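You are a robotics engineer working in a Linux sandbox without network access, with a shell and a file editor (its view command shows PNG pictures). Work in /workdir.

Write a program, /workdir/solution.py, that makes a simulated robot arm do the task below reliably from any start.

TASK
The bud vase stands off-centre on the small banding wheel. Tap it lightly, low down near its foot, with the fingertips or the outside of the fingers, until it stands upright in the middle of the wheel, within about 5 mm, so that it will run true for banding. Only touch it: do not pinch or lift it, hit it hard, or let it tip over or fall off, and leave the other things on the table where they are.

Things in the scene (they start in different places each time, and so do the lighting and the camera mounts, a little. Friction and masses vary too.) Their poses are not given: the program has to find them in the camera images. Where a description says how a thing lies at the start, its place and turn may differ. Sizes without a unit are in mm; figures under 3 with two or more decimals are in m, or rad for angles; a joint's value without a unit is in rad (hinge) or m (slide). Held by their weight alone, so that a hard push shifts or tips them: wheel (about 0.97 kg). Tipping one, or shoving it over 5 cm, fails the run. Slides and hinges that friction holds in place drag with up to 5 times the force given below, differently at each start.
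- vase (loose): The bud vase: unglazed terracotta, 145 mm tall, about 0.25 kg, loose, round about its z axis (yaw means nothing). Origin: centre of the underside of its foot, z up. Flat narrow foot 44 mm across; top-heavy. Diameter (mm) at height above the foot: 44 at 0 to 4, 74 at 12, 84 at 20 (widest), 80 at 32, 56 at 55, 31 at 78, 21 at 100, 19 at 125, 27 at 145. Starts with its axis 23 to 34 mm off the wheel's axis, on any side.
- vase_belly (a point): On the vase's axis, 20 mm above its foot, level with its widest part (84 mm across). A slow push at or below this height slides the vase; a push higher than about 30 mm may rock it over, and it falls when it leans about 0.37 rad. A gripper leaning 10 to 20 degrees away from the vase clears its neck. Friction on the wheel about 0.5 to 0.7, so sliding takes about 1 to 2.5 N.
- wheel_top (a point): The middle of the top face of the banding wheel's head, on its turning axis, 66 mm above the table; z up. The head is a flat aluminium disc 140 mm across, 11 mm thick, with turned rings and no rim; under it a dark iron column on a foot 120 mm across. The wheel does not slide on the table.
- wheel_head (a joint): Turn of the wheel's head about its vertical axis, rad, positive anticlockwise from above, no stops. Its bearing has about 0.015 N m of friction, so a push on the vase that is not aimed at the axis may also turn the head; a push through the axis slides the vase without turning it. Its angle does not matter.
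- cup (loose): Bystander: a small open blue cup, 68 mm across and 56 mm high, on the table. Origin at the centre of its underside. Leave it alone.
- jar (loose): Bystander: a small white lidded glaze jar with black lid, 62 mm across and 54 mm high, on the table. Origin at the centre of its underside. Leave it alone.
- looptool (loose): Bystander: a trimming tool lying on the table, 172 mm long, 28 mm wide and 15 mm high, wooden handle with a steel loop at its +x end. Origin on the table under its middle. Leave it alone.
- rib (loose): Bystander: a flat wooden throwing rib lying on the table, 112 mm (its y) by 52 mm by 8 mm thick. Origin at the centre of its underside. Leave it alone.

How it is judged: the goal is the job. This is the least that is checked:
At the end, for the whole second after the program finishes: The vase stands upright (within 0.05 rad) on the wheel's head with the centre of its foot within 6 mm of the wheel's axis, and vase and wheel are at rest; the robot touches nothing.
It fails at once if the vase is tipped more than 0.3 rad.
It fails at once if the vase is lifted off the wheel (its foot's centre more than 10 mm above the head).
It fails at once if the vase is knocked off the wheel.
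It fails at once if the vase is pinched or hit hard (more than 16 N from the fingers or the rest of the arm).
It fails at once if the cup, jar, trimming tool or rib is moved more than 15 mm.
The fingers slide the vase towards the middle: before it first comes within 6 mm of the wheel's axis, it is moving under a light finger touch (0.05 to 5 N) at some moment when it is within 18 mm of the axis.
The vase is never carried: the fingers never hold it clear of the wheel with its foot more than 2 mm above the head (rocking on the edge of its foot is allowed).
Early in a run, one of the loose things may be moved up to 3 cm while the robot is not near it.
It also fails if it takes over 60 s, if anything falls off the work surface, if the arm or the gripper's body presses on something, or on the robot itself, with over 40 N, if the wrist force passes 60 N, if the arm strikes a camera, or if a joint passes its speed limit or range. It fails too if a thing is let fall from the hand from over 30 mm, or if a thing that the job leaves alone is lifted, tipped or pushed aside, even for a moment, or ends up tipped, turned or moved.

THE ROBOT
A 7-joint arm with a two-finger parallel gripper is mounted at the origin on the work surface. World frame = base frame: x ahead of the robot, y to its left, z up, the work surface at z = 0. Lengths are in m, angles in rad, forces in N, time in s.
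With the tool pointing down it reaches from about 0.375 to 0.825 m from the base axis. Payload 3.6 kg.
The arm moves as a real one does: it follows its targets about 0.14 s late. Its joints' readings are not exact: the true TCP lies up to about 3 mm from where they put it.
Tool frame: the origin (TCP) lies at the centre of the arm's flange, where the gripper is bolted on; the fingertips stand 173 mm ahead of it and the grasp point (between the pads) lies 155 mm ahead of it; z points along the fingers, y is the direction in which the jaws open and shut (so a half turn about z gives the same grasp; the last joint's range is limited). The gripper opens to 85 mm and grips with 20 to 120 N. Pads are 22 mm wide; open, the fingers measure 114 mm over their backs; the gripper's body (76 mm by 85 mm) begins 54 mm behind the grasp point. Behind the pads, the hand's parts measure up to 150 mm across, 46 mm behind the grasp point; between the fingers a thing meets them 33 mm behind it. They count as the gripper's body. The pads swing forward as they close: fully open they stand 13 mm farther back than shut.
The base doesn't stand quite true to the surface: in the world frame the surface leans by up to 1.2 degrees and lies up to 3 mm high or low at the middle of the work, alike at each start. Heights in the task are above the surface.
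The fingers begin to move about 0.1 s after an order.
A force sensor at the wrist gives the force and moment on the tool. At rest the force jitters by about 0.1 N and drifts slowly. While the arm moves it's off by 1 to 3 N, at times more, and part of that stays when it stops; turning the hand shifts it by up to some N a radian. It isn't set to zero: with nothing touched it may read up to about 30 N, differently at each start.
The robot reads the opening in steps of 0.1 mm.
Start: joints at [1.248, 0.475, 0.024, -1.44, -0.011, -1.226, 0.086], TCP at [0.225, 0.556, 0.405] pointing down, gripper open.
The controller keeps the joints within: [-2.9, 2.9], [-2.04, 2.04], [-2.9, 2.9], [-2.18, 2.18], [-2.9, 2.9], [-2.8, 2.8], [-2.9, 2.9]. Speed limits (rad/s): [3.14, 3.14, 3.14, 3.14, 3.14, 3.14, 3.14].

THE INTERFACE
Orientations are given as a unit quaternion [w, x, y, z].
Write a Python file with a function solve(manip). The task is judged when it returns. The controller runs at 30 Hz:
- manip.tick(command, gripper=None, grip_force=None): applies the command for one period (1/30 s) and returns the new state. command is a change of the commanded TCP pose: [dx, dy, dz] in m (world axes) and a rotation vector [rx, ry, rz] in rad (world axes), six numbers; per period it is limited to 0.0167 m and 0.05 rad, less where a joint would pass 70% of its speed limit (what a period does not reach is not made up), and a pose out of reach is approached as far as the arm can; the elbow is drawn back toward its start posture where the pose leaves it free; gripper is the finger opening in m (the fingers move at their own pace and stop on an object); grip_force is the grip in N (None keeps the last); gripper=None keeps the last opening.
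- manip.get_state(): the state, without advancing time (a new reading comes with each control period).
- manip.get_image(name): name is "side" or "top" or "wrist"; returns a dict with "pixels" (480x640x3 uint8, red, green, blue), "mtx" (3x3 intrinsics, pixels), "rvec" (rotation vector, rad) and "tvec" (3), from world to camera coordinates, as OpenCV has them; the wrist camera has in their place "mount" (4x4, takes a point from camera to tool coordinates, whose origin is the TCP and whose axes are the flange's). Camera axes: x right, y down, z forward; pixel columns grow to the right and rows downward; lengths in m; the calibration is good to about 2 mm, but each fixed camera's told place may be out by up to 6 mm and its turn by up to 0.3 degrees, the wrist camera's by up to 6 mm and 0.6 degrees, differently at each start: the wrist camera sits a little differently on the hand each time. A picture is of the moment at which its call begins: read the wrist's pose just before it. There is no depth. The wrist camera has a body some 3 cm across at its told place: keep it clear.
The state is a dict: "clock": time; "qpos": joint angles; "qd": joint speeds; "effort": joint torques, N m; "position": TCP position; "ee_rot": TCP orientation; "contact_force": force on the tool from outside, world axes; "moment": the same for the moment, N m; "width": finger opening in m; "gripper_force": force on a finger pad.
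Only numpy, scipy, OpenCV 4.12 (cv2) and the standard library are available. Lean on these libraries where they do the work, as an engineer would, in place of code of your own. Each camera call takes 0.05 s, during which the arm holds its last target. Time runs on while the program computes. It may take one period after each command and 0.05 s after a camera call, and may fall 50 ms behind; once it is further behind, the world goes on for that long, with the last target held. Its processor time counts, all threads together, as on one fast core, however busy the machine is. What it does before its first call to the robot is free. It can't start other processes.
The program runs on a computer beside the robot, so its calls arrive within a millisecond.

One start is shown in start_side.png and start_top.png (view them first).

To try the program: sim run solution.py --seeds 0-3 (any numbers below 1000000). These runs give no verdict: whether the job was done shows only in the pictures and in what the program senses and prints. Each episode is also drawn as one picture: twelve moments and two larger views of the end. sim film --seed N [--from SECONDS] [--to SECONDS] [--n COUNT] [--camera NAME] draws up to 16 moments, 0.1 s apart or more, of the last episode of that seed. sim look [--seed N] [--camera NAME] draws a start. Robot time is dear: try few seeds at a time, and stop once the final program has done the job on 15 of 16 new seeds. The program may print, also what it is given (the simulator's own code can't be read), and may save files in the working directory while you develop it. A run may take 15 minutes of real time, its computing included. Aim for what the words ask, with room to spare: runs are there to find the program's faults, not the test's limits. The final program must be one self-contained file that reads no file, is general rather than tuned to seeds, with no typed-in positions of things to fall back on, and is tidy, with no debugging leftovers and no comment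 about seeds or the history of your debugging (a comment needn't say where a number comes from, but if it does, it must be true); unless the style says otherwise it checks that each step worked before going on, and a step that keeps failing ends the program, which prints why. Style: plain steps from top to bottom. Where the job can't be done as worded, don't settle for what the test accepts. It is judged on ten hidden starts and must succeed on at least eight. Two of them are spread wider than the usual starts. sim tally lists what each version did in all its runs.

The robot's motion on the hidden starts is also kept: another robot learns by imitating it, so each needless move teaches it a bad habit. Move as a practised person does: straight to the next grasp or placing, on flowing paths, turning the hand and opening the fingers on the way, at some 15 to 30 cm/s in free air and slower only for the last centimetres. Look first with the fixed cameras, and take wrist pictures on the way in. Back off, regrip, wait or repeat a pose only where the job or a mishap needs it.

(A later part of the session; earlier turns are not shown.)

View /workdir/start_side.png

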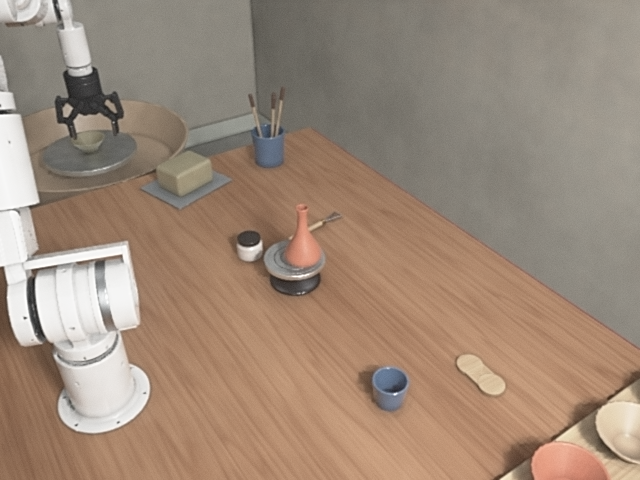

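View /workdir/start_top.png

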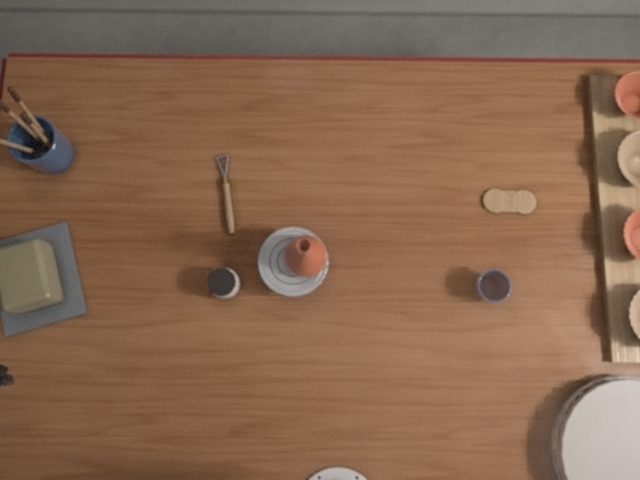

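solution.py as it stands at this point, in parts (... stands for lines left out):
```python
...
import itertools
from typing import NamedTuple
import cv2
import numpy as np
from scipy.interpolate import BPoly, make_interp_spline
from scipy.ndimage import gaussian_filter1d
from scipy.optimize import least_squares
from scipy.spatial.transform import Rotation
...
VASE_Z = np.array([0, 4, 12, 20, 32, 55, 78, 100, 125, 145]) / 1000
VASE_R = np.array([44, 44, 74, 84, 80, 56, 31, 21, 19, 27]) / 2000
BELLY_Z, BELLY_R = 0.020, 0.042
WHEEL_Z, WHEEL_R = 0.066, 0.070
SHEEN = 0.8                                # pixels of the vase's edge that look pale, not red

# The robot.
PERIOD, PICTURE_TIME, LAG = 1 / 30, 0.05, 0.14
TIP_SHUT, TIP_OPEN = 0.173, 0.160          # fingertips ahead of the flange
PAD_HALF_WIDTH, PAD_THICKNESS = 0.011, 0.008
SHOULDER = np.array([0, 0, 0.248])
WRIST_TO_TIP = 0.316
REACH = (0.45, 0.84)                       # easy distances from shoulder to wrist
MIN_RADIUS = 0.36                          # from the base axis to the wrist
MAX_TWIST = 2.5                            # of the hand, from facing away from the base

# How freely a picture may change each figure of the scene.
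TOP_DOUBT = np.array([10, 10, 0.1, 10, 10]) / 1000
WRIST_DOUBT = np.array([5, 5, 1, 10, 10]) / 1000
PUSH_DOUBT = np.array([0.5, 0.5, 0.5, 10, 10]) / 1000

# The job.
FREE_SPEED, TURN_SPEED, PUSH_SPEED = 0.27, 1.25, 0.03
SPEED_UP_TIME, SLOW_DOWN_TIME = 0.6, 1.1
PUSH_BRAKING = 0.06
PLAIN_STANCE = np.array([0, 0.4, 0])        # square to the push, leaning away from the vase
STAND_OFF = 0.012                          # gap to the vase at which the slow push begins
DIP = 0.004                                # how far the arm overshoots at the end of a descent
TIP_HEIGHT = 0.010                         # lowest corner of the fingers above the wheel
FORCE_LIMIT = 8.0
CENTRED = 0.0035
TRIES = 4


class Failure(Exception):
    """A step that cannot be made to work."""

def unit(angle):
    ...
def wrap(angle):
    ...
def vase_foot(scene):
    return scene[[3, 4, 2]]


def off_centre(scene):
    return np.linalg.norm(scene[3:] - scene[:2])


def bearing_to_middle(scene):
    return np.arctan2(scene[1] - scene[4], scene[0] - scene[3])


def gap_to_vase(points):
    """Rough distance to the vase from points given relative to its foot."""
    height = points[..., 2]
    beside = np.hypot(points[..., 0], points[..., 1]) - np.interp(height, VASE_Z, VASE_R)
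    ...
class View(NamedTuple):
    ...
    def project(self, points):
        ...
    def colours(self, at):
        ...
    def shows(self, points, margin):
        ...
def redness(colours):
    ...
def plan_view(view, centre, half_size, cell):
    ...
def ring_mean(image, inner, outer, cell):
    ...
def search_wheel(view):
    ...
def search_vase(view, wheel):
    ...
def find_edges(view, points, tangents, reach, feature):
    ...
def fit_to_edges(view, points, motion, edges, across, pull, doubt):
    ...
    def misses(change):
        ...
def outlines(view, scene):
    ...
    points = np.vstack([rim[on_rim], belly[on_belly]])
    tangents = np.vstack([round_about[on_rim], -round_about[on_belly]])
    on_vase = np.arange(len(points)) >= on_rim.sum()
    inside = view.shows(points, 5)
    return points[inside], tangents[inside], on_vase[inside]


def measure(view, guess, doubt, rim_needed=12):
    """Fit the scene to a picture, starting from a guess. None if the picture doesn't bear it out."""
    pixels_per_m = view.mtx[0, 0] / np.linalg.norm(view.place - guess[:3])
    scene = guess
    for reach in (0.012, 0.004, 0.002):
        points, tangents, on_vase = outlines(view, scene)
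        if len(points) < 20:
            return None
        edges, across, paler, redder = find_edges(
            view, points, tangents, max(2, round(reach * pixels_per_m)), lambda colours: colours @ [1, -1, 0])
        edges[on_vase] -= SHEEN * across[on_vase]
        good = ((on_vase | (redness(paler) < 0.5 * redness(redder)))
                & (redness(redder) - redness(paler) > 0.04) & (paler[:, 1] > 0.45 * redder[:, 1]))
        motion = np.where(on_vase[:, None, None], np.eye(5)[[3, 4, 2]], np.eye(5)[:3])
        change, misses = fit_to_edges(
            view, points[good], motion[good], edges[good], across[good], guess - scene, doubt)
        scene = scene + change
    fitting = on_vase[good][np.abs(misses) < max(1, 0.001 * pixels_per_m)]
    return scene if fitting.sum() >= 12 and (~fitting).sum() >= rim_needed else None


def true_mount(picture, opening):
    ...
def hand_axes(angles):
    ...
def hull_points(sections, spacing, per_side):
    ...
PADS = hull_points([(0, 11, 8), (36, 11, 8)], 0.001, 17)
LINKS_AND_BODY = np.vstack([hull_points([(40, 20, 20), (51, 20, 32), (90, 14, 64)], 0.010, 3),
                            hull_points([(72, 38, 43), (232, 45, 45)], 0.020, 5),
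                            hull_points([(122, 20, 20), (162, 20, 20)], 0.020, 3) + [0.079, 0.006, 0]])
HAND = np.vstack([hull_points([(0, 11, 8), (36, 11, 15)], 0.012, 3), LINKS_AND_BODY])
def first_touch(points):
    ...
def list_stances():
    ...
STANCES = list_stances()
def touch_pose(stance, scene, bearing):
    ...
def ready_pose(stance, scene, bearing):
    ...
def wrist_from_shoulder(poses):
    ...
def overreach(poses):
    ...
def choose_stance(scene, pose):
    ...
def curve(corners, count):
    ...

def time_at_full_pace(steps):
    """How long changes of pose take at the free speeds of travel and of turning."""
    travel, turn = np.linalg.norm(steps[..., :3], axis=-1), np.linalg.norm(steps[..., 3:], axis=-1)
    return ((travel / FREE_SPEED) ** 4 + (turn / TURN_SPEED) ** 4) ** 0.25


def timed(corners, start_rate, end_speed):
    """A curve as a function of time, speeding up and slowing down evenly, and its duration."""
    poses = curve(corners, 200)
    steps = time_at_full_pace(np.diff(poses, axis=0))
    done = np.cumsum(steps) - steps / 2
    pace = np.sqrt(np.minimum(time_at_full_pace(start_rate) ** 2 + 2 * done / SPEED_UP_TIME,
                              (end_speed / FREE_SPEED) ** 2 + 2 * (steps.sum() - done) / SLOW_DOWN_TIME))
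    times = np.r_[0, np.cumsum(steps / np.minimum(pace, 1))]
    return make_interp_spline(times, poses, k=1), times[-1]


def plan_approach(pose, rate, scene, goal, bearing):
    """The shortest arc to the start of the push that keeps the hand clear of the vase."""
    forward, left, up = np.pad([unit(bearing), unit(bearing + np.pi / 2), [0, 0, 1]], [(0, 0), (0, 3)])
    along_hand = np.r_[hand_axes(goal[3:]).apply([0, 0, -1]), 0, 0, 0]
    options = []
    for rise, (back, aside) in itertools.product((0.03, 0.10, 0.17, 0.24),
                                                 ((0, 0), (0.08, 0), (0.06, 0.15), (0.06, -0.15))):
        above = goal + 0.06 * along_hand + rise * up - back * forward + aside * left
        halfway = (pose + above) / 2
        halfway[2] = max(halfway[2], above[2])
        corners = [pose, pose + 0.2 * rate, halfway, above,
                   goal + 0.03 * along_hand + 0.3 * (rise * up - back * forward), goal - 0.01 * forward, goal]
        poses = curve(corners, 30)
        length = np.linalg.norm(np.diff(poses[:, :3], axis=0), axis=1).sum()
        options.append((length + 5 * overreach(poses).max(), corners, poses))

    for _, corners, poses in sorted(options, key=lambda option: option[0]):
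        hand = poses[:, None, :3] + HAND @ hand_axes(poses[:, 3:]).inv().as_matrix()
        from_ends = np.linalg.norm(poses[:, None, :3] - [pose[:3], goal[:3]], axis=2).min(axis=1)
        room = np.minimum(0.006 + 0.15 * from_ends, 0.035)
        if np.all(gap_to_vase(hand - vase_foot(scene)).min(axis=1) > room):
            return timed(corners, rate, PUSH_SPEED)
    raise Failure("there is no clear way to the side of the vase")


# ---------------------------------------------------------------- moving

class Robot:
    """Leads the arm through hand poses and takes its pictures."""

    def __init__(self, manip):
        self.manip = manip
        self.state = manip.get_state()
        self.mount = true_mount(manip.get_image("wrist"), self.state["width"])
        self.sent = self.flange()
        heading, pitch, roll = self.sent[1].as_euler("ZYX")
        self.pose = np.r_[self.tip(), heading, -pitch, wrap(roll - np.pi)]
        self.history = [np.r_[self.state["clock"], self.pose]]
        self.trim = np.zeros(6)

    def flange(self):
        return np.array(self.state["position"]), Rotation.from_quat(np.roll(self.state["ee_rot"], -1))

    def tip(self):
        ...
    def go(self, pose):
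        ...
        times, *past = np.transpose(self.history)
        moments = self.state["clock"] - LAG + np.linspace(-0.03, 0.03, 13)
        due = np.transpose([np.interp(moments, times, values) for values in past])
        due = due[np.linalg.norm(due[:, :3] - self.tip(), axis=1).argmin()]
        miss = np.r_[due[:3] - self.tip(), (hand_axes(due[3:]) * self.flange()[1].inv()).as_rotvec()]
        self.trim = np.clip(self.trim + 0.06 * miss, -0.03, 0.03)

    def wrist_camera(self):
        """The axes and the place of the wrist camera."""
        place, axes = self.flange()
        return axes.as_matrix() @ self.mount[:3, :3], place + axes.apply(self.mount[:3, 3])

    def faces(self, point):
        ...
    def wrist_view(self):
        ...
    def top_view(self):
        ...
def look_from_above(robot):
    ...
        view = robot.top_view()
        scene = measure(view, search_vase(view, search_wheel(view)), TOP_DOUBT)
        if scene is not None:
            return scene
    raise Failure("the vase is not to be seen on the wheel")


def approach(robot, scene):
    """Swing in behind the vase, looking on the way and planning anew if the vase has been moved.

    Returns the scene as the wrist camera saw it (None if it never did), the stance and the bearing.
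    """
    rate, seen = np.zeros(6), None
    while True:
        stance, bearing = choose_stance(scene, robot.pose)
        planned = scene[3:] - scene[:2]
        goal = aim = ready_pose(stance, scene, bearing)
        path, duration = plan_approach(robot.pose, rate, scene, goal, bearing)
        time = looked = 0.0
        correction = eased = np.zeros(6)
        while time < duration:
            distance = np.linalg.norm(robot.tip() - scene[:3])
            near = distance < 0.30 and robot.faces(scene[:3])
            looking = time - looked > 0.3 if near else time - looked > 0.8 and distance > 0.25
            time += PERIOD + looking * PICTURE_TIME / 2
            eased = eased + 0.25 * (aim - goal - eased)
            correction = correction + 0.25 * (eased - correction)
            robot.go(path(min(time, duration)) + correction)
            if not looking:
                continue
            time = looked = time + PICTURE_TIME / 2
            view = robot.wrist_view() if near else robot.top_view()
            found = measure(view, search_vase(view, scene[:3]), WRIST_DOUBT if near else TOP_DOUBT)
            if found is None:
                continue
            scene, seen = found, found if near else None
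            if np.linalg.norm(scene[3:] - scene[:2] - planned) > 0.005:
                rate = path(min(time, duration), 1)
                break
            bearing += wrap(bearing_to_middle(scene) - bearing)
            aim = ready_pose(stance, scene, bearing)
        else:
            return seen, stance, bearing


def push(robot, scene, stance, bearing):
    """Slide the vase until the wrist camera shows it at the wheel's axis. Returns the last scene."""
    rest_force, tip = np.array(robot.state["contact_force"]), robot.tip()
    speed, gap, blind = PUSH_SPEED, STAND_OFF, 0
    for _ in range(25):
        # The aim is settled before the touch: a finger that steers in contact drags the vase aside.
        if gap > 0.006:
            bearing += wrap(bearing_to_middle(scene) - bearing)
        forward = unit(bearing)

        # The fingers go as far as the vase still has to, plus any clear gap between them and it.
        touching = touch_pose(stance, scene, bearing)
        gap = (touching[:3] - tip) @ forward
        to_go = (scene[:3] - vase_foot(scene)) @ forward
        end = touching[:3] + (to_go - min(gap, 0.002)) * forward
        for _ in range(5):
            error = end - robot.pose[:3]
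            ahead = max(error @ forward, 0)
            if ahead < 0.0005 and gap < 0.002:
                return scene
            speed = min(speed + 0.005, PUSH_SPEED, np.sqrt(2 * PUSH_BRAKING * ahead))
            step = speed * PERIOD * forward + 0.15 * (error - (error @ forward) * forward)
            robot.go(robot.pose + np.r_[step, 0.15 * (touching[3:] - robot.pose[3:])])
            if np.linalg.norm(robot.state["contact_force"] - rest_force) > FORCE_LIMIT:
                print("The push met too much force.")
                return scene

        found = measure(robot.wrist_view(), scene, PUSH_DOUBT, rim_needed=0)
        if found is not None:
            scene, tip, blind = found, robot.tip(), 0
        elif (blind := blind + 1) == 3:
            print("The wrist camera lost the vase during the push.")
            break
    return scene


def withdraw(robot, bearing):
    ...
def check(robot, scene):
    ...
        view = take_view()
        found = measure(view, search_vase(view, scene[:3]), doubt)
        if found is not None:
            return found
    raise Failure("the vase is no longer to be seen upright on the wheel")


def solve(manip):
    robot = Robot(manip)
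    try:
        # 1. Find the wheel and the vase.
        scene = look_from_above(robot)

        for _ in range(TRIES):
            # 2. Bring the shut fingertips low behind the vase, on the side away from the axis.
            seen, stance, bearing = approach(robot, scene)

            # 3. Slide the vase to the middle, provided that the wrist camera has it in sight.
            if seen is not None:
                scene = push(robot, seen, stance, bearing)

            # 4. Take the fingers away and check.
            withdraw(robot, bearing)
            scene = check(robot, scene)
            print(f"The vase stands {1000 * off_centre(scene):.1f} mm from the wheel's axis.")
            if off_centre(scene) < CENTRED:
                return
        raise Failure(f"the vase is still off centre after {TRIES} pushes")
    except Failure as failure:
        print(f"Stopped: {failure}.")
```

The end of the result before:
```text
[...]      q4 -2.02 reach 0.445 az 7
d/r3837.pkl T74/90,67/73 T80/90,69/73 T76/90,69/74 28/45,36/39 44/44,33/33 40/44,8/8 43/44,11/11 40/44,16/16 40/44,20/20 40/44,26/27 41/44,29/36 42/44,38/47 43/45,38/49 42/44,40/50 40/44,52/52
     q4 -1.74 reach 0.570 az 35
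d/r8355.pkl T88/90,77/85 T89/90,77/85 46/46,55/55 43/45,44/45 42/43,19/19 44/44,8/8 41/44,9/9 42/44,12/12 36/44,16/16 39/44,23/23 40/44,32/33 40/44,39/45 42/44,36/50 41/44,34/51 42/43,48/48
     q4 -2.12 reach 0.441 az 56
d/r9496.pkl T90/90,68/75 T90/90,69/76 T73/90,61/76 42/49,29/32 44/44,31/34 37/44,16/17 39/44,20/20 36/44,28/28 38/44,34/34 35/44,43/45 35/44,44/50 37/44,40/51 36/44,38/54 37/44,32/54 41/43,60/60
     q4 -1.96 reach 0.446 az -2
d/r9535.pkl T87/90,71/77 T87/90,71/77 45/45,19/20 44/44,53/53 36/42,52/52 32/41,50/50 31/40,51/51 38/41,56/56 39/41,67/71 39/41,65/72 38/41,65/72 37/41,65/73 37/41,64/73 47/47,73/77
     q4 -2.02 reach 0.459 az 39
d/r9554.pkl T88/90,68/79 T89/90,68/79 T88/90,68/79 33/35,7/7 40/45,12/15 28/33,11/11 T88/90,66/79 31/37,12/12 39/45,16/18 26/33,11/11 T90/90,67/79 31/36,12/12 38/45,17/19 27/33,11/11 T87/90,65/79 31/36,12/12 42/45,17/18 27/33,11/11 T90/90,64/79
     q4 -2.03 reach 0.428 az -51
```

```bash
cd /workdir; python3 - <<'E'
s=open('solution.py').read()
def rep(a,b):
    global s
    assert s.count(a)==1,a
    s=s.replace(a,b)
rep("def measure(view, guess, doubt, rim_needed=12):","def measure(view, guess, doubt, need_rim=True):")
rep("""    fitting = on_vase[good][np.abs(misses) < max(1, 0.001 * pixels_per_m)]
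    return scene if fitting.sum() >= 12 and (~fitting).sum() >= rim_needed else None
""","""
    fits = good.copy()
    fits[good] = np.abs(misses) < max(1, 0.001 * pixels_per_m)
    vase_fits, rim_fits = (fits[part].sum() >= max(6, 0.45 * part.sum()) for part in (on_vase, ~on_vase))
    return scene if vase_fits and (rim_fits or not need_rim) else None
""")
rep("rim_needed=0","need_rim=False")
rep("SHOULDER = np.array([0, 0, 0.248])","SHOULDER = np.array([0, 0.015, 0.248])     # the point that the arm's reach is centred on")
rep("REACH = (0.45, 0.84) ","REACH = (0.445, 0.84)")
rep("""        self.mount = true_mount(manip.get_image("wrist"), self.state["width"])
""","""        self.mount = None
""")
rep("""    def wrist_camera(self):""","""    def calibrate_wrist_camera(self):
        self.mount = true_mount(self.manip.get_image("wrist"), self.state["width"])

    def wrist_camera(self):""")
a=s.index('def approach(');b=s.index('def push(')
s=s[:a]+'''def fly(robot, scene, stance, bearing, rate):
    """Follow an arc to the start of the push, correcting its end by pictures taken on the way.

    Returns the latest scene, the hand's last rate of motion, and whether it is ready to push:
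    it is not if the vase has been moved meanwhile, or if the wrist camera never saw it.
    """
    planned_offset = scene[3:] - scene[:2]
    goal = aim = ready_pose(stance, scene, bearing)
    path, duration = plan_approach(robot.pose, rate, scene, goal, bearing)
    correction = eased = np.zeros(6)
    time = looked = 0.0
    seen = False
    while time < duration:
        distance = np.linalg.norm(robot.tip() - scene[:3])
        by_wrist = distance < 0.30 and robot.faces(scene[:3]) and time - looked > 0.3
        by_top = distance > 0.25 and time - looked > 0.8

        # The arm's target stands still during a picture: make up half of that before, half after.
        time += PERIOD + (by_wrist or by_top) * PICTURE_TIME / 2
        eased = eased + 0.25 * (aim - goal - eased)
        correction = correction + 0.25 * (eased - correction)
        robot.go(path(min(time, duration)) + correction)
        if not (by_wrist or by_top):
            continue
        time = looked = time + PICTURE_TIME / 2
        view, doubt = (robot.wrist_view(), WRIST_DOUBT) if by_wrist else (robot.top_view(), TOP_DOUBT)
        found = measure(view, search_vase(view, scene[:3]), doubt)
        if found is None:
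            continue

        scene, seen = found, by_wrist
        if np.linalg.norm(scene[3:] - scene[:2] - planned_offset) > 0.005:
            return scene, path(min(time, duration), 1), False
        aim = ready_pose(stance, scene, bearing_to_middle(scene, bearing))
    return scene, np.zeros(6), seen


def approach(robot, scene):
    """Swing in behind the vase, planning anew if need be. Returns the scene, stance and bearing."""
    rate = np.zeros(6)
    for _ in range(TRIES):
        stance, bearing = choose_stance(scene, robot.pose)
        scene, rate, ready = fly(robot, scene, stance, bearing, rate)
        if ready:
            return scene, stance, bearing
    raise Failure("the wrist camera gets no steady sight of the vase")


'''+s[b:]
rep('''def bearing_to_middle(scene):
    return np.arctan2(scene[1] - scene[4], scene[0] - scene[3])
''','''def bearing_to_middle(scene, near=0.0):
    """The bearing from the vase to the wheel's axis, within half a turn of `near`."""
    return near + wrap(np.arctan2(scene[1] - scene[4], scene[0] - scene[3]) - near)
''')
rep("bearing += wrap(bearing_to_middle(scene) - bearing)","bearing = bearing_to_middle(scene, bearing)")
a=s.index('def solve(')
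s=s[:a]+'''def solve(manip):
    robot = Robot(manip)
    try:
        # 1. Find the wheel and the vase from above, and the wrist camera's true place on the hand.
        scene = look_from_above(robot)
        robot.calibrate_wrist_camera()

        for _ in range(TRIES):
            # 2. Bring the shut fingertips low behind the vase, on the side away from the axis.
            scene, stance, bearing = approach(robot, scene)

            # 3. Slide the vase to the middle.
            scene = push(robot, scene, stance, bearing)

            # 4. Take the fingers away and check.
            withdraw(robot, bearing)
            scene = check(robot, scene)
            print(f"The vase stands {1000 * off_centre(scene):.1f} mm from the wheel's axis.")
            if off_centre(scene) < CENTRED:
                return
        raise Failure(f"the vase is still off centre after {TRIES} pushes")
    except Failure as failure:
        print(f"Stopped: {failure}.")
'''
open('solution.py','w').write(s)
E
cat > tr.py <<'E'
import numpy as np,solution as S,emu
from multiprocessing import Pool
def sim(X,q):
    Q=[];E=[]
    for x in X:
        R=S.hand_axes(x[3:]).as_matrix();p=x[:3]-R[:,2]*.173;q=emu.step(q,p,R,.01);Q.append(q);E.append(np.linalg.norm(emu.fk(q)[0]-p))
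    return np.array(Q),max(E)
def run(k):
    r=np.random.default_rng(k);x,y=r.uniform(.41,.69),r.uniform(-.18,.18);th=r.uniform(0,7);o=r.uniform(.023,.034)
    sc=np.array([x,y,.066,x+o*np.cos(th),y+o*np.sin(th)]);mode=('plain','moved','retry')[k%3]
    p,R,_,_=emu.fk(emu.Q0);pose=np.r_[p+R[:,2]*.173,np.arctan2(R[1,0],R[0,0]),0,0]
    try:
        st,b=S.choose_stance(sc,pose);goal=S.ready_pose(st,sc,b);path,T=S.plan_approach(pose,np.zeros(6),sc,goal,b)
        ts=np.arange(0,T,1/30);X=list(path(ts));T2=0
        if mode!='plain':
            if mode=='moved':
                far=np.flatnonzero(np.linalg.norm(np.array(X)[:,:3]-sc[:3],axis=1)>.17);i=far[-1] if k%2 else r.choice(far);X=X[:i+1];rate=path(ts[i],1)
                while True:
                    d=r.uniform(-.03,.03,2)
                    if np.hypot(*d)<.03 and .01<np.hypot(*(sc[3:]+d-sc[:2]))<.045:break
                sc[3:]+=d
            else:
                sc[3:]=sc[:2]+.005*S.unit(r.uniform(0,7))[:2];e=S.touch_pose(st,sc,b)+np.r_[-.02*S.unit(b),0,0,0]+[0,0,.04,0,0,0];X+=list(np.linspace(X[-1],e,30));rate=np.zeros(6)
            st,b=S.choose_stance(sc,X[-1]);goal=S.ready_pose(st,sc,b);path,T2=S.plan_approach(X[-1],rate,sc,goal,b);X+=list(path(np.arange(1/30,T2,1/30)))
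    except S.Failure: return mode,'nopath',k
    X=np.array(X);Q,e=sim(X,emu.Q0.copy());qd=abs(np.diff(Q,axis=0)).max()*30/3.14
    low=min((x_[:3]+S.hand_axes(x_[3:]).apply(S.HAND))[:,2].min() for x_ in X)-.066
    acc=np.linalg.norm(np.diff(X[:,:3],2,axis=0),axis=1).max()*900
    bad=e>.003 or qd>.7 or abs(Q[:,6]).max()>2.8 or low<.006
    return mode,'BAD' if bad else 'ok',k,np.round([x,y,e*1e3,qd,abs(Q[:,6]).max(),Q[:,3].min(),Q[:,3].max(),low*1e3,T2,acc],2).tolist(),np.degrees(st[3:]).round().tolist()
if __name__=='__main__':
    with Pool(4) as p: R=p.map(run,range(900))
    import collections;print(collections.Counter(r[:2] for r in R))
    for r in R:
        if r[1]!='ok':print(r)
    for m in ('plain','moved','retry'): print(m,np.percentile([r[3][-2:] for r in R if r[0]==m and r[1]!='nopath'],[50,90,100],axis=0).T)
E
OMP_NUM_THREADS=1 python3 tr.py
```

```text
Counter({('plain', 'ok'): 297, ('moved', 'ok'): 284, ('retry', 'ok'): 229, ('retry', 'BAD'): 63, ('moved', 'BAD'): 16, ('retry', 'nopath'): 8, ('plain', 'BAD'): 3})
('retry', 'BAD', 5, [0.64, 0.11, 45.37, 5.9, 2.72, -2.02, 0.76, 14.04, 3.51, 1.33], [20.0, 10.0, -20.0])
('retry', 'nopath', 11)
('retry', 'BAD', 29, [0.42, 0.0, 70.39, 1.28, 2.66, -2.18, -1.44, 14.06, 3.41, 1.32], [10.0, 25.0, 0.0])
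('retry', 'BAD', 32, [0.45, 0.03, 9.81, 0.53, 1.31, -2.18, -1.44, 14.03, 2.97, 1.32], [0.0, 25.0, 0.0])
('moved', 'BAD', 49, [0.51, 0.03, 0.0, 1.34, 1.35, -2.05, -1.44, 14.09, 2.11, 4.0], [0.0, 15.0, 20.0])
('retry', 'nopath', 56)
('retry', 'BAD', 83, [0.5, -0.16, 0.0, 1.34, 2.3, -2.09, -1.44, 14.02, 2.85, 1.29], [0.0, 25.0, -25.0])
('moved', 'BAD', 85, [0.42, -0.01, 0.0, 1.23, 2.04, -2.1, -1.44, 14.26, 2.46, 6.93], [0.0, 25.0, -15.0])
('plain', 'BAD', 111, [0.45, -0.12, 0.0, 0.72, 2.01, -1.98, -1.44, 14.0, 0.0, 0.63], [10.0, 25.0, 15.0])
('retry', 'BAD', 113, [0.43, -0.13, 15.69, 0.94, 1.88, -2.18, -1.44, 14.07, 2.93, 1.37], [0.0, 20.0, 35.0])
('retry', 'nopath', 122)
('retry', 'BAD', 128, [0.59, -0.01, 0.0, 0.73, 2.29, -2.0, -0.73, 14.11, 2.77, 1.35], [10.0, 25.0, -5.0])
('moved', 'BAD', 130, [0.54, -0.15, 0.0, 1.12, 1.65, -2.06, -1.44, 14.11, 2.05, 2.7], [0.0, 25.0, 5.0])
('retry', 'nopath', 131)
('retry', 'BAD', 149, [0.43, -0.09, 0.0, 1.13, 1.66, -2.16, -1.44, 14.01, 2.59, 1.35], [0.0, 15.0, 40.0])
('retry', 'BAD', 152, [0.47, -0.09, 0.0, 0.83, 2.31, -2.01, -1.06, 14.04, 3.53, 1.38], [-10.0, 20.0, 10.0])
('retry', 'BAD', 161, [0.54, 0.08, 0.0, 1.26, 1.83, -2.04, -1.44, 14.03, 3.08, 1.32], [0.0, 25.0, 0.0])
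('moved', 'BAD', 181, [0.63, 0.03, 0.0, 0.74, 0.69, -2.04, -1.44, 14.14, 1.0, 1.61], [0.0, 25.0, 5.0])
('retry', 'BAD', 215, [0.67, -0.16, 0.0, 0.7, 2.17, -2.0, -0.65, 14.04, 2.99, 1.45], [-10.0, 25.0, 0.0])
('retry', 'BAD', 221, [0.54, -0.09, 0.0, 0.73, 2.37, -1.92, -0.97, 14.05, 3.56, 1.38], [10.0, 25.0, -10.0])
('retry', 'BAD', 230, [0.41, 0.01, 50.43, 1.01, 2.23, -2.18, -1.44, 14.03, 3.84, 1.47], [0.0, 20.0, -50.0])
('retry', 'BAD', 242, [0.43, 0.13, 0.0, 0.85, 1.24, -2.18, -1.44, 14.01, 2.87, 1.27], [0.0, 25.0, 0.0])
('retry', 'BAD', 245, [0.52, -0.01, 0.0, 1.07, 2.16, -1.98, -1.19, 14.02, 3.17, 1.3], [0.0, 15.0, 20.0])
('retry', 'BAD', 251, [0.56, 0.14, 0.0, 1.0, 1.88, -2.05, -1.3, 14.01, 2.97, 1.34], [-10.0, 25.0, 0.0])
('retry', 'BAD', 257, [0.62, 0.12, 13.35, 3.78, 2.54, -2.0, 0.49, 14.08, 3.58, 1.47], [20.0, 10.0, -25.0])
('retry', 'BAD', 266, [0.47, -0.01, 0.0, 0.95, 2.25, -2.06, -1.31, 14.08, 3.86, 1.31], [0.0, 25.0, -20.0])
('retry', 'BAD', 272, [0.53, -0.05, 0.0, 1.0, 2.25, -2.08, -1.44, 14.01, 3.37, 1.42], [10.0, 25.0, 0.0])
('moved', 'BAD', 277, [0.55, -0.09, 0.0, 0.78, 0.82, -2.0, -1.44, 14.01, 1.28, 2.79], [0.0, 15.0, -25.0])
('moved', 'BAD', 283, [0.62, -0.06, 0.0, 0.81, 1.31, -2.03, -1.44, 14.01, 1.08, 0.91], [0.0, 25.0, 0.0])
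('retry', 'BAD', 290, [0.52, -0.11, 0.0, 1.16, 1.87, -2.07, -1.44, 14.01, 2.47, 1.24], [0.0, 25.0, 0.0])
('moved', 'BAD', 298, [0.55, 0.04, 0.0, 1.57, 1.8, -2.11, -1.44, 14.14, 2.22, 3.18], [0.0, 25.0, 5.0])
('retry', 'BAD', 311, [0.45, 0.02, 0.0, 0.73, 2.28, -1.97, -1.33, 14.24, 3.7, 1.41], [10.0, 25.0, 0.0])
('retry', 'nopath', 326)
('retry', 'BAD', 329, [0.48, -0.08, 0.01, 1.34, 1.77, -2.08, -1.44, 14.01, 2.74, 1.42], [0.0, 15.0, 30.0])
('retry', 'BAD', 341, [0.58, -0.0, 0.0, 0.84, 2.36, -1.99, -0.63, 14.06, 3.16, 1.46], [10.0, 25.0, -15.0])
('retry', 'BAD', 356, [0.49, -0.04, 0.0, 1.45, 2.23, -2.17, -1.44, 14.06, 2.61, 1.26], [0.0, 15.0, -35.0])
('retry', 'BAD', 359, [0.53, 0.04, 0.0, 1.08, 2.34, -2.12, -1.23, 14.01, 3.08, 1.46], [-10.0, 25.0, 5.0])
('retry', 'BAD', 362, [0.45, 0.03, 4.26, 1.0, 1.88, -2.18, -1.44, 14.12, 2.83, 1.27], [0.0, 15.0, 40.0])
('retry', 'BAD', 371, [0.5, 0.14, 0.0, 1.12, 2.22, -2.09, -1.44, 14.02, 2.87, 1.27], [0.0, 25.0, 0.0])
('retry', 'BAD', 374, [0.44, 0.02, 26.24, 0.92, 1.68, -2.18, -1.44, 14.03, 2.91, 1.44], [0.0, 25.0, 20.0])
('retry', 'BAD', 383, [0.42, 0.11, 0.0, 1.01, 2.4, -2.13, -1.44, 14.02, 3.72, 1.43], [0.0, 25.0, -15.0])
('retry', 'nopath', 410)
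('retry', 'BAD', 413, [0.42, -0.0, 0.0, 0.73, 2.23, -1.93, -1.11, 14.08, 4.96, 1.22], [10.0, 25.0, 0.0])
('retry', 'BAD', 431, [0.43, 0.12, 38.82, 1.8, 2.18, -2.18, -1.21, 14.01, 3.35, 1.38], [10.0, 25.0, -15.0])
('retry', 'BAD', 443, [0.43, -0.02, 97.32, 0.96, 2.47, -2.18, -1.44, 14.1, 3.35, 1.44], [0.0, 25.0, -15.0])
('moved', 'BAD', 454, [0.44, -0.0, 0.0, 0.72, 1.4, -2.03, -1.44, 10.92, 2.63, 1.86], [-10.0, 0.0, 60.0])
('retry', 'BAD', 476, [0.42, -0.02, 0.0, 0.84, 2.21, -1.98, -1.39, 14.03, 3.91, 1.29], [-10.0, 25.0, 0.0])
('plain', 'BAD', 519, [0.46, -0.17, 0.02, 1.4, 1.96, -2.0, -1.44, 14.3, 0.0, 0.49], [0.0, 25.0, 15.0])
('retry', 'BAD', 524, [0.44, 0.0, 48.16, 2.14, 1.59, -2.18, -1.44, 14.03, 3.11, 1.31], [-10.0, 25.0, 0.0])
('moved', 'BAD', 532, [0.46, -0.15, 0.0, 0.74, 2.35, -1.94, -1.16, 14.1, 3.19, 1.39], [-20.0, 20.0, 15.0])
('retry', 'BAD', 542, [0.68, 0.14, 0.61, 1.21, 2.08, -1.84, -0.11, 14.04, 2.38, 1.28], [0.0, 25.0, 0.0])
('retry', 'BAD', 548, [0.47, 0.03, 176.27, 1.82, 2.36, -2.18, -1.44, 14.13, 2.79, 1.31], [-10.0, 30.0, -50.0])
('retry', 'BAD', 560, [0.54, -0.18, 0.0, 0.8, 1.86, -2.05, -1.44, 14.03, 2.88, 1.29], [10.0, 25.0, 0.0])
('retry', 'BAD', 605, [0.44, 0.12, 20.12, 1.16, 2.34, -2.18, -1.44, 14.04, 2.91, 1.34], [0.0, 25.0, 0.0])
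('retry', 'BAD', 614, [0.43, -0.14, 0.0, 1.21, 2.08, -2.12, -1.44, 14.11, 2.86, 1.41], [0.0, 20.0, -5.0])
('retry', 'BAD', 632, [0.43, 0.02, 32.12, 1.86, 2.57, -2.18, -1.36, 10.68, 3.38, 1.37], [20.0, 20.0, -15.0])
('retry', 'BAD', 638, [0.5, 0.06, 0.0, 0.82, 2.37, -1.98, -1.32, 14.04, 3.58, 1.39], [10.0, 25.0, -5.0])
('retry', 'BAD', 644, [0.59, -0.08, 0.0, 0.81, 2.41, -2.06, -0.91, 14.01, 3.27, 1.34], [10.0, 25.0, 0.0])
('moved', 'BAD', 655, [0.54, -0.17, 0.0, 0.91, 1.18, -1.99, -1.44, 14.06, 1.95, 6.18], [0.0, 25.0, 0.0])
('retry', 'BAD', 662, [0.42, -0.15, 75.21, 1.24, 1.48, -2.18, -1.44, 10.6, 3.03, 1.33], [0.0, 25.0, 0.0])
('retry', 'BAD', 665, [0.49, -0.09, 0.0, 1.47, 1.81, -2.11, -1.44, 14.01, 2.62, 1.23], [0.0, 25.0, -5.0])
('retry', 'BAD', 674, [0.51, 0.09, 0.0, 1.0, 2.14, -2.06, -1.44, 14.04, 2.98, 1.29], [0.0, 25.0, -5.0])
('retry', 'BAD', 677, [0.42, 0.06, 0.0, 0.8, 2.36, -2.02, -1.27, 14.08, 4.02, 1.39], [20.0, 25.0, -5.0])
('retry', 'BAD', 680, [0.42, -0.13, 56.44, 1.66, 2.08, -2.18, -1.44, 14.07, 2.55, 1.3], [0.0, 20.0, -40.0])
('retry', 'BAD', 686, [0.55, 0.01, 0.0, 0.93, 1.62, -2.01, -1.44, 14.02, 2.52, 1.22], [0.0, 25.0, 0.0])
('moved', 'BAD', 688, [0.41, -0.01, 34.78, 0.51, 1.36, -2.18, -1.44, 14.03, 2.54, 2.41], [0.0, 20.0, 35.0])
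('retry', 'BAD', 692, [0.42, -0.13, 21.78, 0.85, 1.71, -2.18, -1.44, 14.02, 3.03, 1.35], [0.0, 25.0, 20.0])
('retry', 'BAD', 695, [0.43, -0.07, 0.0, 0.85, 2.19, -2.01, -1.37, 14.01, 3.67, 1.43], [-10.0, 25.0, 5.0])
('retry', 'BAD', 698, [0.59, 0.14, 0.0, 0.8, 1.59, -2.03, -1.44, 14.1, 2.53, 1.35], [0.0, 25.0, 0.0])
('retry', 'BAD', 701, [0.67, 0.16, 0.69, 1.2, 2.47, -1.74, -0.15, 14.06, 1.69, 1.34], [-20.0, 0.0, 40.0])
('moved', 'BAD', 703, [0.54, 0.1, 0.0, 0.95, 1.06, -2.0, -1.44, 14.01, 1.7, 6.24], [0.0, 20.0, -5.0])
('retry', 'BAD', 704, [0.52, 0.13, 0.0, 1.3, 2.13, -2.15, -1.44, 14.01, 2.7, 1.37], [0.0, 25.0, -25.0])
('retry', 'BAD', 707, [0.59, 0.03, 0.0, 0.87, 1.43, -1.98, -1.44, 14.01, 2.02, 1.2], [0.0, 25.0, 0.0])
('retry', 'BAD', 722, [0.54, 0.14, 0.0, 1.25, 1.88, -2.14, -1.44, 14.05, 2.35, 1.32], [0.0, 25.0, 0.0])
('moved', 'BAD', 730, [0.48, 0.06, 0.0, 0.72, 2.41, -1.85, -1.24, 14.0, 2.87, 1.97], [-10.0, 25.0, 15.0])
('moved', 'BAD', 733, [0.42, 0.11, 8.21, 1.23, 1.83, -2.18, -1.44, 14.34, 2.33, 9.06], [0.0, 20.0, -30.0])
('retry', 'BAD', 734, [0.61, 0.16, 1.81, 2.52, 2.39, -1.98, 0.27, 14.0, 3.57, 1.41], [20.0, 25.0, -10.0])
('retry', 'BAD', 737, [0.51, -0.13, 0.0, 1.36, 1.52, -2.03, -1.44, 14.01, 2.07, 1.38], [0.0, 25.0, -25.0])
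('retry', 'BAD', 785, [0.53, 0.13, 0.0, 1.1, 1.36, -1.99, -1.44, 14.0, 2.2, 1.25], [0.0, 25.0, 0.0])
('retry', 'BAD', 800, [0.51, -0.18, 0.0, 0.97, 1.95, -1.99, -1.14, 14.01, 3.3, 1.41], [10.0, 25.0, 0.0])
('retry', 'BAD', 803, [0.56, 0.0, 0.0, 1.2, 2.0, -2.13, -1.44, 14.01, 2.49, 1.36], [0.0, 25.0, 0.0])
('retry', 'BAD', 818, [0.42, -0.12, 19.79, 0.82, 1.66, -2.18, -1.44, 14.01, 2.97, 1.43], [-10.0, 25.0, 10.0])
('plain', 'BAD', 825, [0.46, -0.15, 0.0, 0.82, 1.94, -1.99, -1.44, 14.02, 0.0, 0.6], [0.0, 25.0, 15.0])
('retry', 'nopath', 830)
('retry', 'BAD', 839, [0.54, -0.17, 0.0, 0.77, 1.63, -2.03, -1.37, 14.03, 2.59, 1.38], [0.0, 25.0, 0.0])
('retry', 'BAD', 845, [0.56, -0.01, 0.0, 1.33, 2.37, -2.12, -0.83, 14.01, 3.27, 1.29], [0.0, 25.0, 15.0])
('moved', 'BAD', 856, [0.48, -0.14, 0.0, 2.36, 1.73, -2.14, -1.44, 14.15, 2.12, 7.76], [0.0, 20.0, -25.0])
('moved', 'BAD', 859, [0.43, 0.09, 0.0, 1.25, 2.19, -2.09, -1.44, 14.07, 2.38, 7.31], [0.0, 25.0, -5.0])
('retry', 'nopath', 863)
('retry', 'BAD', 875, [0.51, 0.17, 0.0, 1.31, 1.78, -2.09, -1.44, 14.01, 2.41, 1.3], [0.0, 25.0, 0.0])
plain [[0.    0.    0.   ]
 [0.49  0.611 1.14 ]]
moved [[1.685 3.341 4.4  ]
 [0.9   3.315 9.06 ]]
retry [[2.2   3.928 4.96 ]
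 [1.32  1.703 6.9  ]]
```

```bash
cd /workdir; python3 - <<'E'
s=open('solution.py').read()
def rep(a,b):
    global s
    assert s.count(a)==1,a
    s=s.replace(a,b)
a=s.index('def timed(');b=s.index('# ---------------------------------------------------------------- moving')
s=s[:a]+'''def timed(corners, start_rate, end_speed):
    """A curve as a function of time, speeding up and slowing down evenly, and its duration."""
    poses = curve(corners, 150)
    steps = time_at_full_pace(np.diff(poses, axis=0))
    done = np.cumsum(steps) - steps / 2

    # Go slower in tight bends, and where the wrist is near the base and the joints must turn fast.
    velocity = np.diff(poses[:, :3], axis=0) / steps[:, None]
    bend = np.linalg.norm(np.gradient(velocity, done, axis=0), axis=1)
    wrist = wrist_from_shoulder(poses)
    wrist_speed = np.linalg.norm(np.diff(wrist, axis=0), axis=1) / steps
    allowed = np.interp(np.linalg.norm(wrist[1:, :2], axis=1), *WRIST_SPEED_BY_RADIUS)
    limit = 1 / np.max([np.ones_like(bend), bend / BEND_ACCELERATION, (wrist_speed / allowed) ** 2], axis=0)

    # The square of the pace may change only so fast towards and away from each limit.
    limit = np.r_[time_at_full_pace(start_rate) ** 2, limit, (end_speed / FREE_SPEED) ** 2]
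    ahead = np.r_[0, done, steps.sum()] - done[:, None]
    pace = np.sqrt(np.min(limit + 2 * np.maximum(ahead / SLOW_DOWN_TIME, -ahead / SPEED_UP_TIME), axis=1))
    times = np.r_[0, np.cumsum(steps / pace)]
    return make_interp_spline(times, poses, k=1), times[-1]


def plan_approach(pose, rate, scene, goal, bearing):
    """The shortest easy arc to the start of the push that keeps the hand clear of the vase."""
    forward, left, up = np.pad([unit(bearing), unit(bearing + np.pi / 2), [0, 0, 1]], [(0, 0), (0, 3)])
    along_hand = np.r_[hand_axes(goal[3:]).apply([0, 0, -1]), 0, 0, 0]
    options = []
    for rise, (back, aside), lift_off in itertools.product(
            (0.03, 0.10, 0.17, 0.24), ((0, 0), (0.08, 0), (0.06, 0.15), (0.06, -0.15)), (False, True)):
        above = goal + 0.06 * along_hand + rise * up - back * forward + aside * left
        halfway = (pose + above) / 2
        halfway[2] = max(halfway[2], above[2])
        lifted = [np.r_[pose[:2], halfway[2], pose[3], 0, 0], np.r_[halfway[:4], 0, 0]]
        corners = [pose, pose + 0.5 * rate, *(lifted if lift_off else [halfway]), above,
                   goal + 0.03 * along_hand + 0.3 * (rise * up - back * forward), goal - 0.01 * forward, goal]
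        poses = curve(corners, 30)
        length = np.linalg.norm(np.diff(poses[:, :3], axis=0), axis=1).sum()
        options.append((length + 5 * overreach(poses).max(), corners, poses))

    for _, corners, poses in sorted(options, key=lambda option: option[0]):
        hand = poses[:, None, :3] + HAND @ hand_axes(poses[:, 3:]).inv().as_matrix()
        from_ends = np.linalg.norm(poses[:, None, :3] - [pose[:3], goal[:3]], axis=2).min(axis=1)
        room = np.minimum(0.006 + 0.15 * from_ends, 0.035)
        if np.all(gap_to_vase(hand - vase_foot(scene)).min(axis=1) > room):
            return timed(corners, rate, PUSH_SPEED)
    raise Failure("there is no clear way to the side of the vase")


'''+s[b:]
rep("PUSH_BRAKING = 0.06\n","BEND_ACCELERATION, PUSH_BRAKING = 0.8, 0.06\n")
rep("MAX_TWIST = 2.5 ","WRIST_SPEED_BY_RADIUS = ([0.2, 0.45], [0.08, 0.38])\nMAX_TWIST = 2.5 ")
rep("CENTRED = 0.0035","CENTRED = 0.004")
open('solution.py','w').write(s)
E
OMP_NUM_THREADS=1 python3 tr.py;  OMP_NUM_THREADS=1 python3 tp.py | awk 'NR%2==0'
```

```text
Counter({('plain', 'ok'): 300, ('moved', 'ok'): 298, ('retry', 'ok'): 268, ('retry', 'BAD'): 32, ('moved', 'BAD'): 2})
('retry', 'BAD', 29, [0.42, 0.0, 0.0, 0.76, 2.17, -1.98, -1.44, 14.04, 3.43, 1.32], [10.0, 25.0, 0.0])
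('retry', 'BAD', 32, [0.45, 0.03, 0.0, 0.76, 2.3, -2.06, -1.44, 14.01, 2.9, 1.32], [0.0, 25.0, 0.0])
('retry', 'BAD', 83, [0.5, -0.16, 0.0, 0.74, 2.3, -1.98, -1.44, 14.01, 2.87, 1.3], [0.0, 25.0, -25.0])
('retry', 'BAD', 113, [0.43, -0.13, 0.0, 0.8, 1.88, -1.98, -1.44, 14.05, 3.02, 1.37], [0.0, 20.0, 35.0])
('retry', 'BAD', 128, [0.59, -0.01, 0.0, 0.73, 2.3, -1.99, -0.73, 14.11, 2.76, 1.35], [10.0, 25.0, -5.0])
('moved', 'BAD', 130, [0.54, -0.15, 0.0, 0.72, 1.55, -2.03, -1.44, 14.14, 2.03, 1.31], [0.0, 25.0, 5.0])
('retry', 'BAD', 149, [0.43, -0.09, 0.0, 0.72, 1.62, -1.97, -1.44, 14.01, 2.94, 1.35], [0.0, 15.0, 40.0])
('retry', 'BAD', 161, [0.54, 0.08, 0.0, 0.73, 1.74, -1.98, -1.44, 14.08, 3.02, 1.32], [0.0, 25.0, 0.0])
('retry', 'BAD', 215, [0.67, -0.16, 0.0, 0.7, 2.16, -1.99, -0.65, 14.04, 2.98, 1.45], [-10.0, 25.0, 0.0])
('retry', 'BAD', 230, [0.41, 0.01, 9.84, 0.64, 2.24, -2.18, -1.44, 14.03, 4.24, 1.47], [0.0, 20.0, -50.0])
('retry', 'BAD', 242, [0.43, 0.13, 0.0, 0.78, 2.24, -2.06, -1.44, 14.02, 2.78, 1.27], [0.0, 25.0, 0.0])
('retry', 'BAD', 251, [0.56, 0.14, 0.0, 0.82, 1.88, -2.02, -1.3, 14.01, 2.94, 1.34], [-10.0, 25.0, 0.0])
('retry', 'BAD', 290, [0.52, -0.11, 0.0, 0.72, 1.83, -2.0, -1.44, 14.02, 2.21, 1.24], [0.0, 25.0, 0.0])
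('retry', 'BAD', 326, [0.42, 0.01, 31.48, 0.55, 2.31, -2.18, -1.44, 10.89, 4.2, 1.47], [10.0, 0.0, -60.0])
('retry', 'BAD', 329, [0.48, -0.08, 0.0, 0.8, 1.77, -1.96, -1.44, 14.0, 2.72, 1.41], [0.0, 15.0, 30.0])
('retry', 'BAD', 341, [0.58, -0.0, 0.0, 0.71, 2.39, -1.98, -0.66, 14.15, 3.23, 1.46], [10.0, 25.0, -15.0])
('retry', 'BAD', 356, [0.49, -0.04, 0.0, 0.73, 2.23, -2.06, -1.44, 14.11, 2.26, 1.26], [0.0, 15.0, -35.0])
('retry', 'BAD', 362, [0.45, 0.03, 0.0, 0.75, 1.88, -1.95, -1.44, 14.1, 2.95, 1.27], [0.0, 15.0, 40.0])
('retry', 'BAD', 374, [0.44, 0.02, 0.0, 0.82, 1.91, -1.99, -1.44, 14.04, 2.88, 1.44], [0.0, 25.0, 20.0])
('retry', 'BAD', 431, [0.43, 0.12, 0.0, 0.79, 2.33, -1.98, -1.27, 14.04, 3.58, 1.39], [10.0, 25.0, -15.0])
('retry', 'BAD', 443, [0.43, -0.02, 0.0, 0.7, 2.47, -2.1, -1.44, 14.06, 3.31, 1.44], [0.0, 25.0, -15.0])
('retry', 'BAD', 524, [0.44, 0.0, 0.0, 0.75, 2.39, -2.03, -1.44, 14.02, 3.18, 1.31], [-10.0, 25.0, 0.0])
('retry', 'BAD', 542, [0.68, 0.14, 0.59, 1.22, 2.08, -1.84, -0.11, 14.03, 2.38, 1.28], [0.0, 25.0, 0.0])
('retry', 'BAD', 548, [0.47, 0.03, 22.48, 0.7, 2.36, -2.18, -1.44, 14.22, 3.72, 1.31], [-10.0, 30.0, -50.0])
('retry', 'BAD', 662, [0.42, -0.15, 0.0, 0.84, 2.58, -2.14, -1.44, 10.58, 3.42, 1.33], [0.0, 25.0, 0.0])
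('retry', 'BAD', 665, [0.49, -0.09, 0.0, 0.72, 1.81, -1.99, -1.44, 14.01, 2.27, 1.24], [0.0, 25.0, -5.0])
('retry', 'BAD', 680, [0.42, -0.13, 0.0, 0.7, 2.07, -2.12, -1.44, 14.06, 3.12, 1.3], [0.0, 20.0, -40.0])
('retry', 'BAD', 692, [0.42, -0.13, 0.0, 0.83, 1.93, -1.95, -1.44, 14.02, 2.99, 1.34], [0.0, 25.0, 20.0])
('retry', 'BAD', 698, [0.59, 0.14, 0.0, 0.8, 1.59, -2.03, -1.44, 14.08, 2.52, 1.35], [0.0, 25.0, 0.0])
('moved', 'BAD', 703, [0.54, 0.1, 0.0, 0.7, 0.93, -2.0, -1.44, 14.09, 1.92, 2.34], [0.0, 20.0, -5.0])
('retry', 'BAD', 785, [0.53, 0.13, 0.0, 0.78, 1.35, -1.99, -1.44, 14.02, 2.11, 1.26], [0.0, 25.0, 0.0])
('retry', 'BAD', 818, [0.42, -0.12, 0.0, 0.8, 1.99, -2.01, -1.44, 14.01, 2.92, 1.43], [-10.0, 25.0, 10.0])
('retry', 'BAD', 845, [0.56, -0.01, 0.0, 0.8, 2.36, -2.0, -0.83, 14.0, 3.37, 1.28], [0.0, 25.0, 15.0])
('retry', 'BAD', 875, [0.51, 0.17, 0.0, 0.75, 1.73, -2.01, -1.44, 14.0, 2.16, 1.3], [0.0, 25.0, 0.0])
plain [[0.    0.    0.   ]
 [0.495 0.591 0.85 ]]
moved [[1.815 3.511 4.67 ]
 [0.845 1.93  2.63 ]]
retry [[2.215 3.922 5.08 ]
 [1.3   1.41  1.47 ]]
0.40  0.00   30 st [20. 25.  0.] head -130 T 3.9 L 0.61/0.59 zmax 0.23 q4 -1.70 -1.44 q5 0.42 q6 -1.29 -0.99 q7 2.20 qd 0.30 err 0.0 ms 12
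0.40  0.00   90 st [10. 25.  0.] head  -80 T 3.2 L 0.52/0.52 zmax 0.23 q4 -1.98 -1.44 q5 0.27 q6 -1.23 -0.72 q7 1.82 qd 0.34 err 0.0 ms 12
0.40  0.00  150 st [  0.  20. -45.] head  -30 T 3.0 L 0.54/0.54 zmax 0.23 q4 -2.02 -1.44 q5 0.24 q6 -1.25 -1.01 q7 1.38 qd 0.38 err 0.0 ms 15
0.40  0.00  210 st [10. 25. 35.] head   40 T 4.1 L 0.75/0.63 zmax 0.30 q4 -1.98 -1.44 q5 0.75 q6 -1.53 -1.14 q7 1.99 qd 0.31 err 0.0 ms 12
0.40  0.00  270 st [ 0. 25.  0.] head   90 T 4.0 L 0.86/0.69 zmax 0.31 q4 -1.97 -1.44 q5 0.62 q6 -1.33 -0.97 q7 2.47 qd 0.37 err 0.0 ms 14
0.40  0.00  330 st [-10.  15.  20.] head  140 T 3.3 L 0.69/0.67 zmax 0.23 q4 -1.83 -1.44 q5 0.16 q6 -1.33 -1.06 q7 2.37 qd 0.39 err 0.0 ms 12
0.44 -0.12   30 st [10. 25.  0.] head -140 T 4.2 L 0.73/0.72 zmax 0.23 q4 -1.77 -1.37 q5 0.41 q6 -1.32 -0.96 q7 2.14 qd 0.27 err 0.0 ms 12
0.44 -0.12   90 st [10. 25.  0.] head  -80 T 3.5 L 0.65/0.64 zmax 0.23 q4 -2.00 -1.44 q5 0.28 q6 -1.23 -0.60 q7 1.55 qd 0.25 err 0.0 ms 32
0.44 -0.12  150 st [  0.  20. -50.] head  -30 T 3.3 L 0.67/0.66 zmax 0.23 q4 -2.05 -1.44 q5 0.29 q6 -1.23 -0.87 q7 1.27 qd 0.32 err 0.0 ms 12
0.44 -0.12  210 st [ 0. 25. 20.] head   30 T 4.7 L 0.87/0.75 zmax 0.28 q4 -2.02 -1.44 q5 0.83 q6 -1.34 -1.10 q7 1.98 qd 0.40 err 0.0 ms 12
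0.44 -0.12  270 st [ 0. 25.  0.] head   90 T 4.3 L 0.97/0.82 zmax 0.31 q4 -1.82 -1.44 q5 0.53 q6 -1.45 -1.11 q7 2.50 qd 0.34 err 0.0 ms 14
0.44 -0.12  330 st [-20.  20.  25.] head  130 T 3.8 L 0.82/0.80 zmax 0.23 q4 -1.85 -1.27 q5 0.21 q6 -1.57 -1.05 q7 2.44 qd 0.36 err 0.0 ms 11
0.44  0.12   30 st [ 20.  20. -20.] head -130 T 3.7 L 0.54/0.51 zmax 0.23 q4 -1.60 -1.13 q5 0.54 q6 -1.64 -1.10 q7 2.31 qd 0.28 err 0.0 ms 12
0.44  0.12   90 st [10. 25.  0.] head  -80 T 3.2 L 0.44/0.43 zmax 0.23 q4 -1.81 -1.44 q5 0.24 q6 -1.23 -0.91 q7 1.96 qd 0.39 err 0.0 ms 12
0.44  0.12  150 st [  0.  25. -25.] head  -30 T 2.7 L 0.45/0.44 zmax 0.23 q4 -1.96 -1.44 q5 0.19 q6 -1.23 -0.86 q7 1.50 qd 0.39 err 0.0 ms 12
0.44  0.12  210 st [10. 30. 45.] head   40 T 3.4 L 0.61/0.52 zmax 0.26 q4 -1.96 -1.44 q5 0.89 q6 -1.47 -1.07 q7 1.91 qd 0.28 err 0.0 ms 13
0.44  0.12  270 st [ 0. 25.  0.] head   90 T 3.6 L 0.77/0.59 zmax 0.31 q4 -1.97 -1.44 q5 0.67 q6 -1.24 -0.87 q7 2.23 qd 0.36 err 0.0 ms 18
0.44  0.12  330 st [-10.  25.   0.] head  140 T 3.1 L 0.64/0.59 zmax 0.23 q4 -1.69 -1.44 q5 0.22 q6 -1.30 -1.00 q7 2.41 qd 0.41 err 0.0 ms 14
0.52  0.00   30 st [ 10.  25. -15.] head -140 T 4.0 L 0.67/0.65 zmax 0.23 q4 -1.65 -0.89 q5 0.46 q6 -1.75 -1.06 q7 2.38 qd 0.25 err 0.0 ms 12
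0.52  0.00   90 st [10. 25.  0.] head  -80 T 3.4 L 0.58/0.57 zmax 0.23 q4 -1.89 -1.44 q5 0.24 q6 -1.23 -0.83 q7 1.69 qd 0.29 err 0.0 ms 11
0.52  0.00  150 st [  0.  25. -25.] head  -30 T 3.0 L 0.58/0.57 zmax 0.23 q4 -2.03 -1.44 q5 0.23 q6 -1.23 -0.69 q7 1.25 qd 0.23 err 0.0 ms 12
0.52  0.00  210 st [ 0. 25. 20.] head   30 T 3.8 L 0.74/0.65 zmax 0.28 q4 -1.96 -1.44 q5 0.92 q6 -1.25 -0.97 q7 1.72 qd 0.32 err 0.0 ms 12
0.52  0.00  270 st [ 0. 25.  0.] head   90 T 4.0 L 0.88/0.73 zmax 0.31 q4 -1.82 -1.44 q5 0.59 q6 -1.37 -1.05 q7 2.29 qd 0.36 err 0.0 ms 19
0.52  0.00  330 st [-10.  15.  15.] head  140 T 3.6 L 0.77/0.73 zmax 0.23 q4 -1.72 -1.18 q5 0.15 q6 -1.50 -1.08 q7 2.37 qd 0.34 err 0.0 ms 13
0.66  0.12   30 st [30. 25. 10.] head -120 T 3.8 L 0.68/0.67 zmax 0.23 q4 -1.54 -0.57 q5 0.23 q6 -1.57 -0.98 q7 2.34 qd 0.27 err 0.0 ms 11
0.66  0.12   90 st [10. 25.  0.] head  -80 T 3.4 L 0.58/0.58 zmax 0.23 q4 -1.64 -1.07 q5 0.14 q6 -1.23 -0.93 q7 1.80 qd 0.29 err 0.0 ms 12
0.66  0.12  150 st [ 0. 25.  0.] head  -30 T 2.9 L 0.55/0.55 zmax 0.23 q4 -1.89 -1.44 q5 0.15 q6 -1.23 -0.48 q7 1.03 qd 0.20 err 0.0 ms 11
0.66  0.12  210 st [ 0. 25.  0.] head   30 T 3.1 L 0.63/0.62 zmax 0.23 q4 -1.95 -1.44 q5 0.57 q6 -1.23 -0.39 q7 0.93 qd 0.22 err 0.0 ms 12
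0.66  0.12  270 st [ 0. 25.  0.] head   90 T 3.5 L 0.75/0.70 zmax 0.23 q4 -1.82 -1.35 q5 0.40 q6 -1.23 -0.92 q7 1.86 qd 0.30 err 0.0 ms 13
0.66  0.12  330 st [-10.  25.  -5.] head  140 T 3.7 L 0.80/0.72 zmax 0.23 q4 -1.54 -0.53 q5 0.17 q6 -1.76 -1.08 q7 2.29 qd 0.33 err 0.0 ms 19
0.69 -0.14   30 st [10. 25. 15.] head -140 T 4.5 L 0.88/0.87 zmax 0.23 q4 -1.69 -0.57 q5 0.31 q6 -1.51 -0.88 q7 2.33 qd 0.27 err 0.0 ms 12
0.69 -0.14   90 st [10. 25.  0.] head  -80 T 3.9 L 0.78/0.78 zmax 0.23 q4 -1.83 -1.26 q5 0.19 q6 -1.23 -0.81 q7 1.42 qd 0.17 err 0.0 ms 12
0.69 -0.14  150 st [ 0. 25.  0.] head  -30 T 3.7 L 0.78/0.77 zmax 0.23 q4 -1.90 -1.44 q5 0.25 q6 -1.23 -0.33 q7 0.44 qd 0.13 err 0.0 ms 13
0.69 -0.14  210 st [ 0. 25.  0.] head   30 T 3.9 L 0.87/0.85 zmax 0.23 q4 -1.98 -1.44 q5 0.69 q6 -1.23 -0.70 q7 1.44 qd 0.24 err 0.0 ms 12
0.69 -0.14  270 st [ 0. 25.  0.] head   90 T 4.4 L 0.98/0.93 zmax 0.23 q4 -1.99 -0.89 q5 0.43 q6 -1.46 -0.91 q7 2.12 qd 0.35 err 0.0 ms 14
0.69 -0.14  330 st [-30.  25. -15.] head  120 T 4.7 L 1.07/0.94 zmax 0.31 q4 -1.60 -0.43 q5 0.36 q6 -1.72 -1.12 q7 2.37 qd 0.30 err 0.0 ms 20
```

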